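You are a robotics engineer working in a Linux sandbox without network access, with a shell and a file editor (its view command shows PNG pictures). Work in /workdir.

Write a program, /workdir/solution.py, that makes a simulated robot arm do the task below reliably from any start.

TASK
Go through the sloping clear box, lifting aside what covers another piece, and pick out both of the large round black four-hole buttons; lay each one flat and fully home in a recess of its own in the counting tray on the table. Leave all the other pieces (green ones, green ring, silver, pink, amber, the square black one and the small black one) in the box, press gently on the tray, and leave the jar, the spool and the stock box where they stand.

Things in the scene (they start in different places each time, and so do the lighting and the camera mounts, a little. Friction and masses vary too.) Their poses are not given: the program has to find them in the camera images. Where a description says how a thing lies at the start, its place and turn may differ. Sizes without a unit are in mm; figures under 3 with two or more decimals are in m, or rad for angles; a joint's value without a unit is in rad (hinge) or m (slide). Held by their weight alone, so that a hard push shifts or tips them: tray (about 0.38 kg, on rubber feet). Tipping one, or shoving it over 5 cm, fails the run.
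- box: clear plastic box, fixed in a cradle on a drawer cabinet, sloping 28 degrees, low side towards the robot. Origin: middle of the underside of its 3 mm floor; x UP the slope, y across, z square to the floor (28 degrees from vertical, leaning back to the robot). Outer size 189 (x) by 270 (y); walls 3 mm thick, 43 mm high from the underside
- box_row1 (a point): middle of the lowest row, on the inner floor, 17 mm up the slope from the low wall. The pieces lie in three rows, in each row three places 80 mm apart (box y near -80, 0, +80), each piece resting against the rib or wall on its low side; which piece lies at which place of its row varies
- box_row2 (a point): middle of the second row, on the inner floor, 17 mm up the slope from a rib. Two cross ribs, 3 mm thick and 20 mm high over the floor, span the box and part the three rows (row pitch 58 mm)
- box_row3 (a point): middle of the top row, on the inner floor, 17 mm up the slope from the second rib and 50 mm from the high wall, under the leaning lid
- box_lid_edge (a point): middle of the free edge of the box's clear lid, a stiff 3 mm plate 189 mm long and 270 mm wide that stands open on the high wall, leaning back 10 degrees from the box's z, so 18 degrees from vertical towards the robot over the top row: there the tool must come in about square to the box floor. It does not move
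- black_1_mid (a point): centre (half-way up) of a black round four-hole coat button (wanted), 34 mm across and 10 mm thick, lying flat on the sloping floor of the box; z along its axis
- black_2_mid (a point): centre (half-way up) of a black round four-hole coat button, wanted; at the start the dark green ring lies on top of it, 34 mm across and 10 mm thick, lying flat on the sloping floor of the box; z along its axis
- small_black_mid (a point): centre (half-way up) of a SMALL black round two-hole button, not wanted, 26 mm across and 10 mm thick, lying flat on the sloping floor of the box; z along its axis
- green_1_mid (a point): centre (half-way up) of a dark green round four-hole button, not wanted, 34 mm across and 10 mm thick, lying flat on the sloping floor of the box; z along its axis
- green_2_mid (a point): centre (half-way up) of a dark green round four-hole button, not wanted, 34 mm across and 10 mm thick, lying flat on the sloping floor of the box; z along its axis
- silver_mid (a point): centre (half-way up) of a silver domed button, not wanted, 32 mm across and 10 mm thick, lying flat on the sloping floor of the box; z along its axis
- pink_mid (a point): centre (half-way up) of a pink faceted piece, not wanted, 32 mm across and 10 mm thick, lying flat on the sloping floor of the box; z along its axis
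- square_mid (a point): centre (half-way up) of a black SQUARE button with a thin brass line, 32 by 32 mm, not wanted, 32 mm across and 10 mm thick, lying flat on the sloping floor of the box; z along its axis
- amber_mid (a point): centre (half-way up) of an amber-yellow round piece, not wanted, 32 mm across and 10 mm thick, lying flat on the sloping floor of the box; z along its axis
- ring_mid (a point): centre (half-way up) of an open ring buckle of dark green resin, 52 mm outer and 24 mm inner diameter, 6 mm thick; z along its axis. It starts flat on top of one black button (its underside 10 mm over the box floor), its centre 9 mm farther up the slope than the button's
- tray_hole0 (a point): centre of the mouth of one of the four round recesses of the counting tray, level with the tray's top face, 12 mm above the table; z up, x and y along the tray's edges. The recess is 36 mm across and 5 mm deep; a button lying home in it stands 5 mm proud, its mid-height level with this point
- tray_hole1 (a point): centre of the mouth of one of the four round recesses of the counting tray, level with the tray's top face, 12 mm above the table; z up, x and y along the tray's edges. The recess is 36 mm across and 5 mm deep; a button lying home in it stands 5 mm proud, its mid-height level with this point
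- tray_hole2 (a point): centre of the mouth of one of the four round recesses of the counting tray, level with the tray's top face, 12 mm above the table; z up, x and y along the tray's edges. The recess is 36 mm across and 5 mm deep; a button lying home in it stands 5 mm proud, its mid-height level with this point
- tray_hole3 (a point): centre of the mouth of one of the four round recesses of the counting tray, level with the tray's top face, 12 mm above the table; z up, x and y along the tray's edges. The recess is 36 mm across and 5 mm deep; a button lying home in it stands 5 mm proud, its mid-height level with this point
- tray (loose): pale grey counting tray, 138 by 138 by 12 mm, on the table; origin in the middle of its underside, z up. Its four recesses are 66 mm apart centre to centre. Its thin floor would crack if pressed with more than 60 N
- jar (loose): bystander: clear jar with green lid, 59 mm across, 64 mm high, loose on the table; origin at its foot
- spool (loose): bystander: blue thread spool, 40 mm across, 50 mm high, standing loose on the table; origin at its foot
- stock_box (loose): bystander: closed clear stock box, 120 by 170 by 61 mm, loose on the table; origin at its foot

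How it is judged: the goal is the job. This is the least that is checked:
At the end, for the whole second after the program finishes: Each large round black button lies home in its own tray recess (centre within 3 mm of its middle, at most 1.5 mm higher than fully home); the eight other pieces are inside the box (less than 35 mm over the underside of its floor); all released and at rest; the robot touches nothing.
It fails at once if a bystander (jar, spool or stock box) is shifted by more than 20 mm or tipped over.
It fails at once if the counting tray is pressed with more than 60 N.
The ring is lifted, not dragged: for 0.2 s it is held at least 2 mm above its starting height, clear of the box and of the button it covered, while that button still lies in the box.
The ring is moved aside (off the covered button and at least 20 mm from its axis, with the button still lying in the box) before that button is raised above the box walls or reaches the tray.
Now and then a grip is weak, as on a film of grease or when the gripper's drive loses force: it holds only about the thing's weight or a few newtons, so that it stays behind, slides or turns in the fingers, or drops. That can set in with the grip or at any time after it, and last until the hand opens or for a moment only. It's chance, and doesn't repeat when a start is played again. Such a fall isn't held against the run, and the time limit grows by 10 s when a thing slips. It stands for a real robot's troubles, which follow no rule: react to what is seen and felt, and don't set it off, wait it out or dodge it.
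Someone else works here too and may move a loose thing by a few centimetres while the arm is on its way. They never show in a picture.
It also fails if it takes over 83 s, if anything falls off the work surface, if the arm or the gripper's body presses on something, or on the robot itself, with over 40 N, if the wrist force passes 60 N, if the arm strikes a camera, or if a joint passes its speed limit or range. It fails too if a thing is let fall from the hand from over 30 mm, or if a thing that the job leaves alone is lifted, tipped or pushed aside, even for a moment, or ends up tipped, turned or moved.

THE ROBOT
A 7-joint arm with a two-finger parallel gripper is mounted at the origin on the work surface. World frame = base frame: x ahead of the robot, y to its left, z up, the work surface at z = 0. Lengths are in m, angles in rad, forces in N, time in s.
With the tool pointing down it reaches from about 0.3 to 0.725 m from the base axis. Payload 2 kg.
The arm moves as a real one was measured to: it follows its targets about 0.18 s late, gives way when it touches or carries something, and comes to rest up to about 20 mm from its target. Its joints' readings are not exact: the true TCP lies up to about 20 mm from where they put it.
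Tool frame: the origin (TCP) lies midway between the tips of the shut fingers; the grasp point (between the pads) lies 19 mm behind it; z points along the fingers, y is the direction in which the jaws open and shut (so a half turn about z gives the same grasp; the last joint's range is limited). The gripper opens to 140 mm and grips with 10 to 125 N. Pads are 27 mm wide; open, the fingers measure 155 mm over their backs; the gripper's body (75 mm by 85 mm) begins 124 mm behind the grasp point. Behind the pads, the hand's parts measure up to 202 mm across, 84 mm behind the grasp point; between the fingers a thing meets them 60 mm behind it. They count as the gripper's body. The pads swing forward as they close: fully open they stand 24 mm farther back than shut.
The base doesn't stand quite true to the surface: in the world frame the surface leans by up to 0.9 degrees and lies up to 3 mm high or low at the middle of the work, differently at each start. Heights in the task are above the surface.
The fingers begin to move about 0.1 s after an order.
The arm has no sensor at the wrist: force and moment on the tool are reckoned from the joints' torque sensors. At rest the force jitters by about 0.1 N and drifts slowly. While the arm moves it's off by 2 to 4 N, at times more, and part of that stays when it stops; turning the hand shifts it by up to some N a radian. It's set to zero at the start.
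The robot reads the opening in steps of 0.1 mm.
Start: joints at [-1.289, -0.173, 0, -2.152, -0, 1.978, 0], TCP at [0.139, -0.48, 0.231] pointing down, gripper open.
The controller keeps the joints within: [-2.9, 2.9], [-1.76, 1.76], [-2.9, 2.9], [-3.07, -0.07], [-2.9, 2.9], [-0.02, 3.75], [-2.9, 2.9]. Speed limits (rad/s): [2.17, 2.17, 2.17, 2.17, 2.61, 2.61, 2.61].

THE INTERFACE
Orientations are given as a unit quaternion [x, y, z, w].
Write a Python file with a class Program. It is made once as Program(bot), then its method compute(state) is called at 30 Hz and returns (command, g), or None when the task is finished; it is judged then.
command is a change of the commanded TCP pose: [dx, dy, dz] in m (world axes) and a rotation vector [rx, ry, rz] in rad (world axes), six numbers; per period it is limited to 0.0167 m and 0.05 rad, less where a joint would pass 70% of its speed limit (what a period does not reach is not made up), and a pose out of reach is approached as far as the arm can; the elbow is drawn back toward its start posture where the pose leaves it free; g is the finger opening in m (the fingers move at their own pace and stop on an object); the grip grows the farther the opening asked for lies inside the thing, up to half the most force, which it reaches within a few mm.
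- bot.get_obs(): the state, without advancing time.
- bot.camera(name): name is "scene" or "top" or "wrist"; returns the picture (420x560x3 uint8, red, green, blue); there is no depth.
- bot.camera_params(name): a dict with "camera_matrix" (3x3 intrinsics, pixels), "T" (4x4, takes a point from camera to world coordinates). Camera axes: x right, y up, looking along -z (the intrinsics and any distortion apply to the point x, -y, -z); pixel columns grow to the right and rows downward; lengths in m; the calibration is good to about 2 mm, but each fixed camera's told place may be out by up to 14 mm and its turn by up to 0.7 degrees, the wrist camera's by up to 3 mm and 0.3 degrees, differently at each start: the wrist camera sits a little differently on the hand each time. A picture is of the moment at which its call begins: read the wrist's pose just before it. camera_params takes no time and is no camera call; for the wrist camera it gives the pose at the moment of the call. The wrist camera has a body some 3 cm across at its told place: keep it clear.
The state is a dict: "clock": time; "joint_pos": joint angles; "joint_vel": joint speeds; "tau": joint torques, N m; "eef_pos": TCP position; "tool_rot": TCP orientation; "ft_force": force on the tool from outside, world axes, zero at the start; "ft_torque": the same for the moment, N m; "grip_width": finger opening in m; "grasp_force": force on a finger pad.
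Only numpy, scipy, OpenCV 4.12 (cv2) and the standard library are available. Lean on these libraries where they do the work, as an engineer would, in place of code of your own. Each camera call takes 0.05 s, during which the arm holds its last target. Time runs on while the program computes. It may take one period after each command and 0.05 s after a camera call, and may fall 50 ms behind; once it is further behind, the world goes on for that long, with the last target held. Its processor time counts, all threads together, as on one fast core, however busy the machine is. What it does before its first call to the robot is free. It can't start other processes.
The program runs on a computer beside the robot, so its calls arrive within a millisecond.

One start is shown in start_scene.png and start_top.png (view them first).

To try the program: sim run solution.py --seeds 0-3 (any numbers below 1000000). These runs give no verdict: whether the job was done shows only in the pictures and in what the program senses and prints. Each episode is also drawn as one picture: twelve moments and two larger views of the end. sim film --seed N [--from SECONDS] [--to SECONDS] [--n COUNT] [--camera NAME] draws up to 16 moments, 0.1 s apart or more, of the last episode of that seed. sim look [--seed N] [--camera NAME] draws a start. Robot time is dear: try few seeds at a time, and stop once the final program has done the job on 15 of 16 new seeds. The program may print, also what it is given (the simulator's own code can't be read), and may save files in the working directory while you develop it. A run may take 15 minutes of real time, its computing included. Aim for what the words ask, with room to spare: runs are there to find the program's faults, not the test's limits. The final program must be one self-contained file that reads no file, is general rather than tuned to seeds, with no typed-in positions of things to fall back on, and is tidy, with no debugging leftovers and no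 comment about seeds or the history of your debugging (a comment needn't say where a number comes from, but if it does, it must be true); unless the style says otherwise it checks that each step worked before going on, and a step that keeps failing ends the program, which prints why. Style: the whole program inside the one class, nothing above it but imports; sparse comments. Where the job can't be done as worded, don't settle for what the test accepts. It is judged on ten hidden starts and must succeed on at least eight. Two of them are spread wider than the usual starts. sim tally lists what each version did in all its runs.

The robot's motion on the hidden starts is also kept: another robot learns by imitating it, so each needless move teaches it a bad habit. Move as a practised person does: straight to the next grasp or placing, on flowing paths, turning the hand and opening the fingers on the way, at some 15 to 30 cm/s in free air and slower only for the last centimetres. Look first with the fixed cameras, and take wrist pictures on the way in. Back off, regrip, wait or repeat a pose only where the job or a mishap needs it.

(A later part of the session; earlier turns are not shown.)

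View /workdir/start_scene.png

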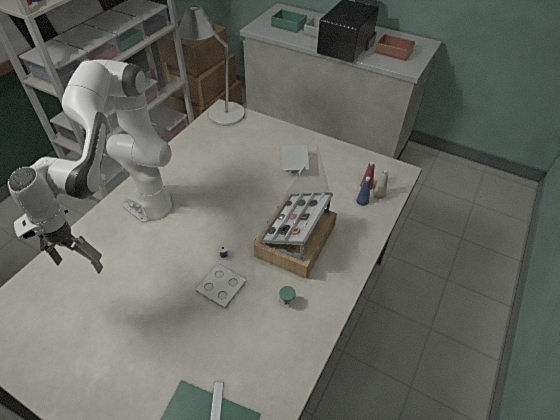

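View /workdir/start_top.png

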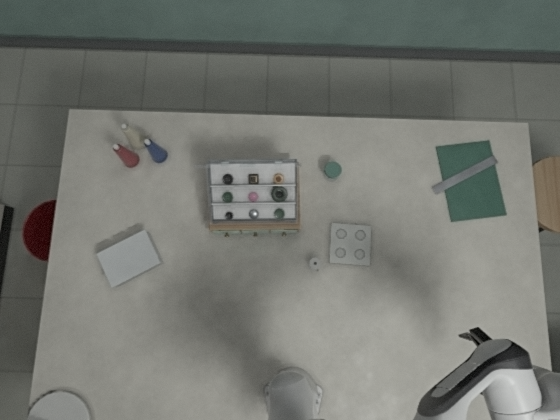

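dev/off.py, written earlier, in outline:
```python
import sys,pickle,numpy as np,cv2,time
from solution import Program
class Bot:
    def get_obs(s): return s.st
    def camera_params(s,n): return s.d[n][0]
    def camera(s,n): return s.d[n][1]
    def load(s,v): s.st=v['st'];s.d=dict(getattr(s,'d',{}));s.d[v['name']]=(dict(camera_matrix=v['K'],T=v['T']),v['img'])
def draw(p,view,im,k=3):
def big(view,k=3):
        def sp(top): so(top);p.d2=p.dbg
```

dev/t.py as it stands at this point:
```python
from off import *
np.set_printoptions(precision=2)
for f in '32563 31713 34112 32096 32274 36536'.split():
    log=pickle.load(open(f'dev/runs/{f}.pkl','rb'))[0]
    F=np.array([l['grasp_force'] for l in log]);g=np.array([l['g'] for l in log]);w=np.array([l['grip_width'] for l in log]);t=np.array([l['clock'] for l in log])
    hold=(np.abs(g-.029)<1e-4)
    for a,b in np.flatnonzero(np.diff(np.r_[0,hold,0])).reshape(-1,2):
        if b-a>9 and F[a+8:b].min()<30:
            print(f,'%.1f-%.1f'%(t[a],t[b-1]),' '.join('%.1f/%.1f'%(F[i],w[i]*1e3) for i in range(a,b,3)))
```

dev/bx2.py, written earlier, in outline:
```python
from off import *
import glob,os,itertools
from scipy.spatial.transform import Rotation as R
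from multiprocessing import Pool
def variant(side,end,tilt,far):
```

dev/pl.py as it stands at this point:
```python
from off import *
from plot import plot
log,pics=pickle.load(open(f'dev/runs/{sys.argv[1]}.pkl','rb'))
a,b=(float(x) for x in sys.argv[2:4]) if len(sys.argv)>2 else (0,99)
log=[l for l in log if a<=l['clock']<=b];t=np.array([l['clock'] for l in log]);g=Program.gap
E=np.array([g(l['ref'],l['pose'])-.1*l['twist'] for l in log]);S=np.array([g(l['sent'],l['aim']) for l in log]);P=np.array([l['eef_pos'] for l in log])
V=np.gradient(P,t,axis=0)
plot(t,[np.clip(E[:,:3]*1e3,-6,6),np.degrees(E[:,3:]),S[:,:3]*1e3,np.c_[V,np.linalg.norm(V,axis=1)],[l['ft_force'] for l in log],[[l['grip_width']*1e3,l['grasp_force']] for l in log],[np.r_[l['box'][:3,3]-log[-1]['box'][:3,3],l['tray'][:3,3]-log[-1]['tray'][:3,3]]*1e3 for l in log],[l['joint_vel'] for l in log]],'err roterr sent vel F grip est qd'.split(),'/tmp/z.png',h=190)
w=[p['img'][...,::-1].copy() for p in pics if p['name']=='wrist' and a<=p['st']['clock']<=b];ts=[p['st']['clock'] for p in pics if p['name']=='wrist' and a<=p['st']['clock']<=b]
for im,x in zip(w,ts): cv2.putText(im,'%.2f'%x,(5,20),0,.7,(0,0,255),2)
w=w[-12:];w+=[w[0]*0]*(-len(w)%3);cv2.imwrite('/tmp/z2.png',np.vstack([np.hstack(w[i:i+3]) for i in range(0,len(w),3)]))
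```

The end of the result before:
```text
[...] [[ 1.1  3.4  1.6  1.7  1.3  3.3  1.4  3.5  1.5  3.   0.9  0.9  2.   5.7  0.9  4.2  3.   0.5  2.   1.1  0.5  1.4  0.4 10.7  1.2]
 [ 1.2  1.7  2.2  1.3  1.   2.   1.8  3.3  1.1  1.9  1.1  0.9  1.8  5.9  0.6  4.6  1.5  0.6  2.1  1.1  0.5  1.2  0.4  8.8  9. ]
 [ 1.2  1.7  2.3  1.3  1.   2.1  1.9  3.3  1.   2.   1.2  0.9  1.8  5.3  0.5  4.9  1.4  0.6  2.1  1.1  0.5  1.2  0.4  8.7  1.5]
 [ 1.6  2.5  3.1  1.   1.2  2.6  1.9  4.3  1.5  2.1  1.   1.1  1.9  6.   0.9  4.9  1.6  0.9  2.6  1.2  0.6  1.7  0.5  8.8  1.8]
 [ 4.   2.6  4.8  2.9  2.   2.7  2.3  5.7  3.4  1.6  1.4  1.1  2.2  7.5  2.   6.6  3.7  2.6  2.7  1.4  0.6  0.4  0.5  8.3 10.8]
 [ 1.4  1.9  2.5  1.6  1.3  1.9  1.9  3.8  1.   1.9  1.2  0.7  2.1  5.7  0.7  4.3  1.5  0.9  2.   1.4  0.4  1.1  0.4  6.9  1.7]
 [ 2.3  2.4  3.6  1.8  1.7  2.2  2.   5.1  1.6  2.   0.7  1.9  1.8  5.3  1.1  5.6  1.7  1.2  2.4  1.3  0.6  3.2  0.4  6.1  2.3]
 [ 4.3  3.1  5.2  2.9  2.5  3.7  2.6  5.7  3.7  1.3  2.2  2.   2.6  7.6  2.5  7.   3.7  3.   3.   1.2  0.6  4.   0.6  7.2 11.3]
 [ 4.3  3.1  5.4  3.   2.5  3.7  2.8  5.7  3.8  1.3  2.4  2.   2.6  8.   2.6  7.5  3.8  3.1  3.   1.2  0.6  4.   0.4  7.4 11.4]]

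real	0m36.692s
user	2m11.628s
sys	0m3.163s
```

```bash
cd /workdir && cat > dev/t.py <<'E'
from off import *
from scipy.spatial.transform import Rotation as R
ims=[]
for n,ts in (('34792',(3.15,3.4,3.9,4.4,19.23)),('32338',(4.4,13,14,15,16)),('34112',(4.4,13,14,15,17.5))):
  fr=[(view,t,p.box.copy()) for p,view,t in replay(n) if view['wrist']];p=Program(Bot());B=[f for f in fr if f[1]<19.5][-1][2];row=[]
  for T in ts:
    view,t,b=min(fr,key=lambda f:abs(f[1]-T))
    im=p.flatten(view,B,[0,0,.023],[.105,.15],.0005)[...,::-1].copy()
    for x in p.RIBS:
        for y in range(0,600,60): cv2.line(im,(y,int(round((x+.105)/.0005))),(y+8,int(round((x+.105)/.0005))),(0,0,255))
    cv2.putText(im,'%s %.2f'%(n,t),(5,20),0,.7,(0,0,255),2);row.append(im)
  ims.append(np.vstack(row))
cv2.imwrite('/tmp/z2.png',np.hstack(ims))
E
python3 dev/t.py
```

View /tmp/z2.png

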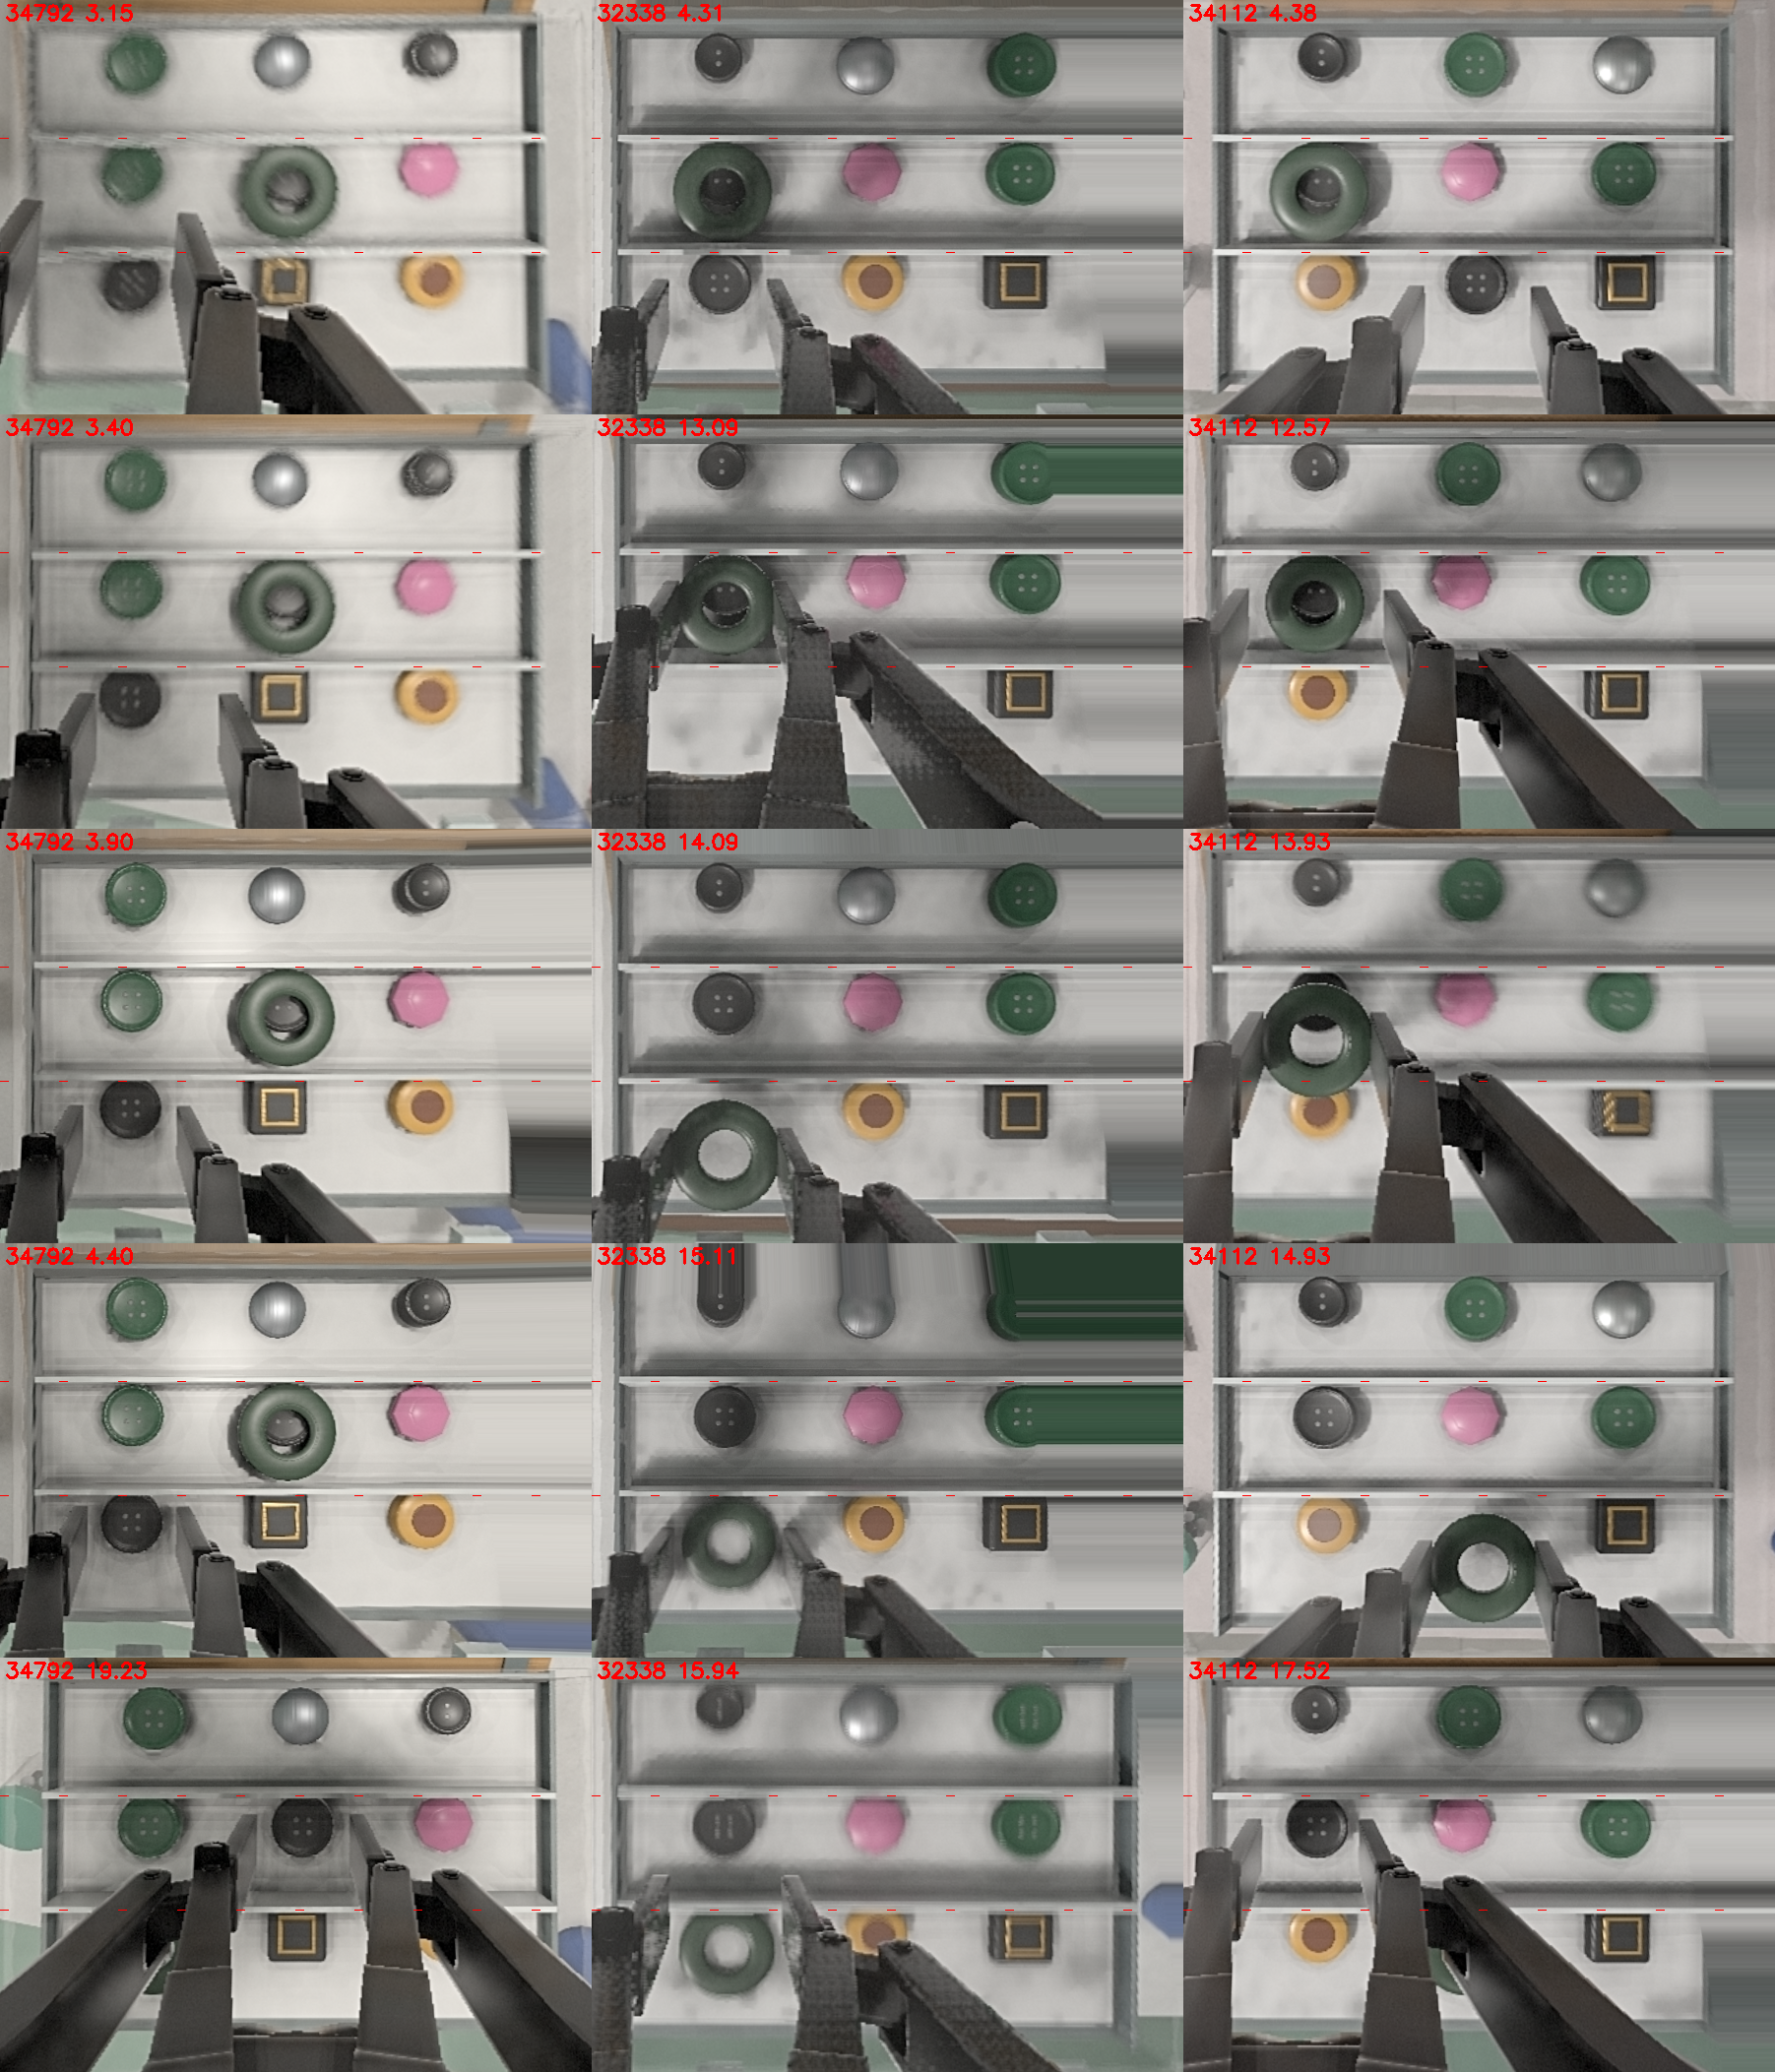

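```bash
cd /workdir && cat > dev/t.py <<'E'
from bx2 import *
np.set_printoptions(precision=1)
P=variant(.02,1,.0007,.01);P1=variant(1,1,.0007,.01)
for n in sys.argv[1:]:
  fr=[(view,t,p.box.copy(),p.held,p.state) for p,view,t in replay(n) if view['wrist']]
  for (view,t,b,held,st),nx in zip(fr,fr[1:]):
    q=Program.apply(np.linalg.inv(nx[2]),view['hand'][:3,3])
    if (held and held['name']=='button') or q[2]<-.03 or q[2]>.14 or abs(q[1])>.13: continue
    o=[]
    for p in (P1(Bot()),P(Bot())):
        p.box=nx[2];m=p.box_edges()
        bx,miss,sh=p.fit(view,nx[2],m,(.005,.003,.003,.003),[.02]*3+[.05,.05,.03])
        res=np.where(p.fitdbg[2],p.fitdbg[3],np.nan).reshape(-1,30)
        o+=[R.from_matrix(bx[:3,:3]).as_euler('ZYX',degrees=True),'z %.1f'%((p.apply(np.linalg.inv(bx),view['hand'][:3,3])[2]-q[2])*1e3)]
    import warnings;warnings.simplefilter('ignore')
    print(n,'%.2f'%t,(q*1e3).round(),*o,np.nanmedian(res,1)*1e3,p.fitdbg[2].reshape(-1,30).sum(1)[:4])
E
python3 dev/t.py 34792 32338
```

```text
34792 3.15 [-11. -87. 132.] [ 18.2 -28.6  -1.2] z -2.9 [ 18.1 -27.9  -1. ] z -3.0 [-0.1 -0.   0.2  0.9 -0.  -0.1  0.2  0.1] [19 29 26 14]
34792 3.40 [ 28. -59. 103.] [ 18.5 -26.7   2.9] z 1.5 [ 18.4 -27.6   2.4] z 2.3 [-0.4 -0.1  0.5  0.  -0.   0.   0.1 -0. ] [18 29 29  9]
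34792 3.65 [ 45. -71.  63.] [ 18.  -28.5  -1.3] z -5.5 [ 18.  -28.5  -1.3] z -5.5 [-0.  -0.7  0.1  0.3 -0.  -0.  -0.   0. ] [25  2 30 16]
34792 3.90 [ 48. -77.  35.] [ 18.  -28.6  -1.3] z -6.1 [ 18.  -28.6  -1.3] z -6.1 [ 0.   1.9 -0.1 -0.1  0.   0.   0.  -0. ] [23  1 28 16]
34792 4.15 [ 46. -76.  25.] [ 18.  -28.6  -1.3] z -5.8 [ 18.  -28.6  -1.3] z -5.8 [ 0.   1.8 -0.  -0.1  0.   0.  -0.  -0. ] [23  1 28 15]
34792 4.40 [ 43. -76.  23.] [ 18.  -28.6  -1.5] z -6.0 [ 18.  -28.6  -1.5] z -6.0 [-0.   nan  0.1  0.2  0.   0.  -0.   0. ] [22  0 27 16]
34792 12.28 [-58. -98. 104.] [ 18.1 -27.9   0.8] z -0.5 [ 17.5 -30.3  -1.1] z 4.3 [ 0.6  2.5 -0.1  nan  0.1  0.   0.  -0. ] [18 14 27  0]
34792 12.53 [-30. -54. 105.] [ 17.9 -28.5  -1.6] z -0.6 [ 17.7 -28.6  -2. ] z -0.5 [ 0.9  0.3 -0.1 -0.2  0.1  0.  -0.1 -0.1] [13 20 29 13]
34792 12.78 [-11.  -9.  99.] [ 18.  -27.6  -0.7] z -0.3 [ 18.  -29.1  -0.8] z 3.3 [ 0.8  0.1 -0.1 -0.2  0.   0.  -0.  -0.1] [14 21 28 14]
34792 13.03 [-10.   2.  77.] [ 18.  -27.7  -0.9] z -0.0 [ 18.  -30.1  -1. ] z 3.1 [ 0.3  0.3 -0.2 -1.9 -0.   0.  -0.  -0. ] [16 19 28 14]
34792 13.28 [-6.  5. 58.] [ 18.  -28.1  -0.6] z 0.2 [ 17.9 -29.4  -1.3] z 3.5 [ 0.3  0.3 -0.1 -0.4  0.   0.  -0.2 -0.3] [18 19 24 13]
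34792 13.53 [-7.  4. 40.] [ 18.  -28.9  -0.9] z 2.5 [ 18.  -29.2  -1. ] z 3.2 [ 0.5  0.3 -0.1 -0.3  0.   0.  -0.2 -0.2] [18 19 24 11]
34792 13.78 [-7.  2. 32.] [ 18.  -29.2  -1.1] z 0.2 [ 18.1 -29.5  -1.1] z 1.2 [ 1.1  0.3 -0.   nan  0.   0.  -0.1 -0.1] [18 18 27  0]
34792 14.60 [-5.  2.  7.] [ 18.  -27.7  -0.8] z -0.0 [ 18.  -29.6  -0.9] z 2.6 [ 0.5  0.3  0.   nan  0.   0.  -0.   0. ] [20 20 27  0]
34792 14.85 [-5.  2.  8.] [ 18.1 -28.4  -0.6] z -0.1 [ 18.  -30.1  -0.9] z 2.5 [ 0.2  0.2 -0.   nan -0.   0.   0.   0. ] [18 20 26  0]
34792 15.10 [-3. -0. 39.] [ 17.7 -29.8  -0.9] z -1.1 [ 17.8 -30.3  -0.6] z 0.3 [ 1.5  0.2 -0.  -0.   0.   0.1 -0.  -0. ] [20 20 24  9]
34792 15.35 [ 17. -28.  68.] [ 18.3 -28.6  -2.8] z -2.0 [ 18.4 -26.6   0.6] z 9.5 [ 1.9  0.1  0.3  2.5 -0.   0.  -0.   0. ] [10 30 29  5]
34792 15.60 [ 50. -67.  66.] [ 17.8 -27.9  -0.6] z -0.1 [ 17.8 -27.1  -0.8] z 2.0 [ 1.3  1.5  0.1  1.6 -0.   0.   0.  -0. ] [25 25 30  8]
34792 15.85 [ 56. -77.  47.] [ 17.9 -28.8  -1.6] z -2.7 [ 17.9 -28.8  -1.6] z -2.7 [ 0.   nan  0.  -0.1  0.   0.  -0.  -0. ] [26  0 29 10]
34792 16.10 [ 56. -80.  30.] [ 18.  -28.7  -1.1] z -1.4 [ 18.  -28.7  -1.1] z -1.4 [ 0.1  nan -0.   0.   0.   0.  -0.   0. ] [25  0 27 13]
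34792 16.35 [ 57. -80.  23.] [ 18.  -28.7  -1.5] z -1.8 [ 18.  -28.7  -1.5] z -1.7 [-0.   nan  0.1  0.   0.   0.   0.   0. ] [25  0 26 12]
34792 16.60 [ 58. -77.  23.] [ 18.  -28.7  -1.4] z -1.7 [ 18.  -28.7  -1.4] z -1.7 [ 0.   nan  0.1 -0.   0.   0.  -0.  -0. ] [25  0 27 13]
34792 16.85 [ 58. -76.  19.] [ 18.  -28.9  -1.4] z -1.9 [ 18.  -28.9  -1.4] z -1.9 [ 0.   nan -0.  -0.1  0.1  0.1 -0.  -0. ] [25  0 26 11]
34792 17.40 [ 58. -77.   3.] [ 18.  -28.8  -1.3] z -2.1 [ 18.  -28.8  -1.3] z -2.0 [0.1 nan nan 0.1 0.  0.  0.  0. ] [24  0  0 16]
34792 17.48 [ 58. -77.   2.] [ 18.1 -29.3  -1.7] z -2.3 [ 18.1 -29.4  -1.7] z -2.4 [ 0.   nan  nan  0.1  0.   0.  -0.  -0. ] [24  0  0 16]
34792 17.73 [ 59. -77.   6.] [ 18.1 -28.8  -1.4] z -1.3 [ 18.1 -28.7  -1.3] z -1.3 [-0.   nan  nan  0.1  0.   0.   0.   0. ] [25  0  0 16]
34792 17.98 [ 55. -73.  43.] [ 17.8 -27.7  -3.2] z -0.2 [ 17.7 -27.   -3.4] z 0.2 [ 0.1  1.3  0.5  0.8 -0.  -0.1  0.   0.1] [25  2 29  9]
34792 18.23 [ 18. -37.  68.] [ 18.1 -27.2   1. ] z 2.4 [ 18.1 -27.4   0.8] z 3.0 [ 1.1  0.4  0.   1.5  0.   0.  -0.1  0. ] [18 29 30  1]
34792 18.48 [-12.  -6.  64.] [ 18.4 -28.2  -0.6] z 0.2 [ 18.2 -28.9  -0.9] z 2.1 [ 2.   0.  -0.1 -0.4  0.1  0.  -0.1 -0. ] [18 22 25 10]
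34792 18.73 [-17.   2.  47.] [ 17.8 -28.2  -1.2] z 0.3 [ 17.9 -30.2  -0.9] z 3.7 [ 0.5  0.2 -0.1  nan  0.1  0.  -0.1 -0. ] [16 18 29  0]
34792 18.98 [-14.   3.  34.] [ 17.9 -29.6  -0.9] z 2.7 [ 17.9 -29.9  -0.9] z 3.2 [ 0.4  0.3 -0.   nan -0.  -0.  -0.  -0. ] [18 20 29  0]
34792 19.23 [-14.   4.  24.] [ 18.1 -28.1  -0.7] z 0.1 [ 18.  -30.1  -1. ] z 3.1 [ 0.6  0.3 -0.1  nan  0.1  0.1 -0.  -0. ] [17 19 29  0]
34792 21.22 [ -44. -116.  101.] [ 17.9 -28.8  -1.7] z -1.1 [ 18.  -29.2  -1.4] z 0.5 [-0.  -0.2  0.   nan -0.   0.1 -0.   0. ] [28 29 30  0]
34792 21.62 [ -47. -125.  102.] [ 17.9 -28.9  -1.5] z -0.0 [ 17.9 -29.5  -1.5] z 1.0 [ 0.2  0.6 -0.1  nan  0.   0.   0.   0. ] [28 28 30  0]
32338 3.31 [  17. -114.  117.] [  0.6 -15.3   0.8] z -6.0 [  1.8 -17.    3.1] z 3.7 [ 1.9  0.2  0.1  nan -0.4  0.3  0.2 -0.1] [ 7 10 30  0]
32338 3.56 [ 33. -66.  80.] [  0.4 -29.6   0.3] z 0.3 [  0.4 -29.5   0.4] z 0.4 [-0.4 -0.   0.   0.1  0.  -0.   0.   0. ] [20 27 28 14]
32338 3.81 [ 40. -69.  68.] [  0.2 -30.   -0.2] z -2.0 [  0.2 -29.9   0.4] z -2.3 [-0.3 -2.2  0.1  0.2 -0.1 -0.   0.1  0. ] [21 28 28 15]
32338 4.06 [ 44. -80.  55.] [  0.3 -29.4   0.1] z 0.4 [  0.3 -29.5   0.3] z 0.4 [-1.4  0.  -0.1 -0.1  0.   0.  -0.  -0. ] [23 14 28 16]
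32338 4.31 [ 46. -84.  36.] [  0.3 -29.7   0.6] z -0.1 [  0.3 -29.7   0.6] z -0.1 [ 0.1  nan -0.1 -0.6  0.   0.  -0.  -0. ] [21  0 27 17]
32338 4.56 [ 46. -85.  27.] [  0.3 -29.8   0.1] z -0.4 [  0.3 -29.8   0.1] z -0.4 [ 0.1  nan -0.  -0.   0.   0.1 -0.  -0. ] [21  0 26 16]
32338 11.24 [-11. -83.  96.] [  0.1 -30.    0. ] z 0.1 [  0.3 -29.9   0.6] z 0.1 [-0.4  0.  -0.1 -0.1  0.   0.  -0.  -0. ] [18 25 29 13]
32338 11.49 [-10. -78.  61.] [  0.3 -30.1   0.7] z 0.2 [  0.3 -30.3   0.8] z 0.7 [-0.1  0.1 -0.1 -0.2  0.1  0.  -0.  -0. ] [11 25 30 12]
32338 11.74 [ -5. -78.  42.] [  0.2 -29.9   0.3] z -0.2 [  0.4 -30.    0.6] z 0.0 [-1.3  0.1 -0.1 -0.3  0.   0.  -0.1 -0.1] [12 16 29 13]
32338 11.99 [ -7. -79.  30.] [  0.3 -30.2   0.5] z 0.0 [  0.3 -30.1   0.4] z -0.0 [ 0.1  0.2  0.   nan -0.  -0.  -0.  -0. ] [11  6 25  0]
32338 12.84 [ -6. -82.  10.] [  0.4 -30.2   0.9] z 0.3 [  0.4 -30.2   0.9] z 0.3 [ 0. nan -0. nan  0. -0. -0.  0.] [13  0 26  0]
32338 13.09 [ -6. -82.  11.] [  0.4 -30.3   0.7] z 0.2 [  0.4 -30.3   0.7] z 0.2 [-0. nan -0. nan  0. -0. -0. -0.] [13  0 26  0]
32338 13.34 [ -5. -83.  40.] [ -0.1 -30.4  -0.1] z -2.7 [  0.  -30.5   0.3] z -2.2 [-0.2 -0.9  0.   0.  -0.1  0.2  0.   0. ] [13  6 27 11]
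32338 13.59 [ 25. -80.  68.] [  0.  -28.8  -0.3] z -4.4 [  0.1 -28.7  -0.2] z -4.5 [-0.3 -1.8 -0.1 -0.1  0.1  0.1 -0.  -0.1] [17 19 27 15]
32338 13.84 [ 53. -78.  57.] [  0.3 -29.5   0.1] z -0.6 [  0.4 -29.7   0.2] z -1.0 [-0.3 -0.8  0.   0.  -0.   0.   0.   0. ] [23 19 29 10]
32338 14.09 [ 56. -81.  37.] [  0.3 -29.6   0.8] z 0.4 [  0.3 -29.6   0.8] z 0.4 [ 0.   nan -0.2 -0.2  0.1  0.1 -0.1 -0. ] [23  0 27 11]
32338 14.34 [ 56. -82.  25.] [  0.4 -29.5   0.5] z 0.6 [  0.4 -29.5   0.5] z 0.6 [ 0.   nan -0.  -0.   0.   0.1 -0.  -0. ] [23  0 26 12]
32338 14.59 [ 56. -81.  16.] [  0.4 -29.2   0.5] z 0.3 [  0.4 -29.2   0.6] z 0.3 [ 0. nan nan -0.  0.  0. -0. -0.] [22  0  0 13]
32338 15.11 [ 57. -80.   2.] [  0.4 -29.1   0.6] z -0.3 [  0.4 -29.1   0.6] z -0.3 [ 0. nan nan  0. -0. -0.  0. -0.] [22  0  0 15]
32338 15.19 [ 57. -80.   1.] [  0.4 -29.4   0.6] z 0.0 [  0.4 -29.4   0.6] z 0.0 [-0. nan nan  0.  0. -0.  0.  0.] [22  0  0 15]
32338 15.44 [ 58. -80.   4.] [  0.4 -29.7   0.4] z -0.1 [  0.4 -29.6   0.4] z -0.1 [ 0. nan nan -0.  0. -0.  0.  0.] [22  0  0 16]
32338 15.69 [ 55. -81.  39.] [  0.1 -31.    0.7] z 5.7 [  0.1 -30.9   0.5] z 5.5 [ 0.1  1.   0.3  0.1 -0.1 -0.2  0.   0. ] [23  7 27 18]
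32338 15.94 [ 10. -80.  66.] [  0.2 -29.5  -2.2] z -4.0 [  0.3 -28.4  -1.2] z -2.9 [-0.1 -1.2 -0.2 -1.   0.  -0.  -0.1 -0.1] [12 22 28 13]
32338 16.19 [-14. -82.  58.] [  0.2 -29.9   0.4] z 5.4 [  0.3 -29.8   0.7] z 5.3 [-1.9 -0.   0.  -0.  -0.  -0.  -0.  -0. ] [12 29 30 10]
32338 16.44 [-15. -84.  39.] [  0.2 -30.1   0.4] z 5.2 [  0.4 -29.9   0.7] z 5.3 [-0.  -1.9 -0.   nan  0.   0.   0.   0. ] [11 12 29  0]
32338 16.69 [-16. -84.  33.] [  0.3 -30.7   0.6] z 0.7 [  0.3 -30.7   0.6] z 0.6 [-0.1 -2.1 -0.1  nan -0.  -0.  -0.  -0. ] [13  3 27  0]
32338 16.94 [-15. -83.  23.] [  0.3 -30.2   0.6] z 0.3 [  0.3 -30.2   0.7] z 0.3 [ 0. nan -0. nan -0. -0. -0. -0.] [12  0 27  0]
```

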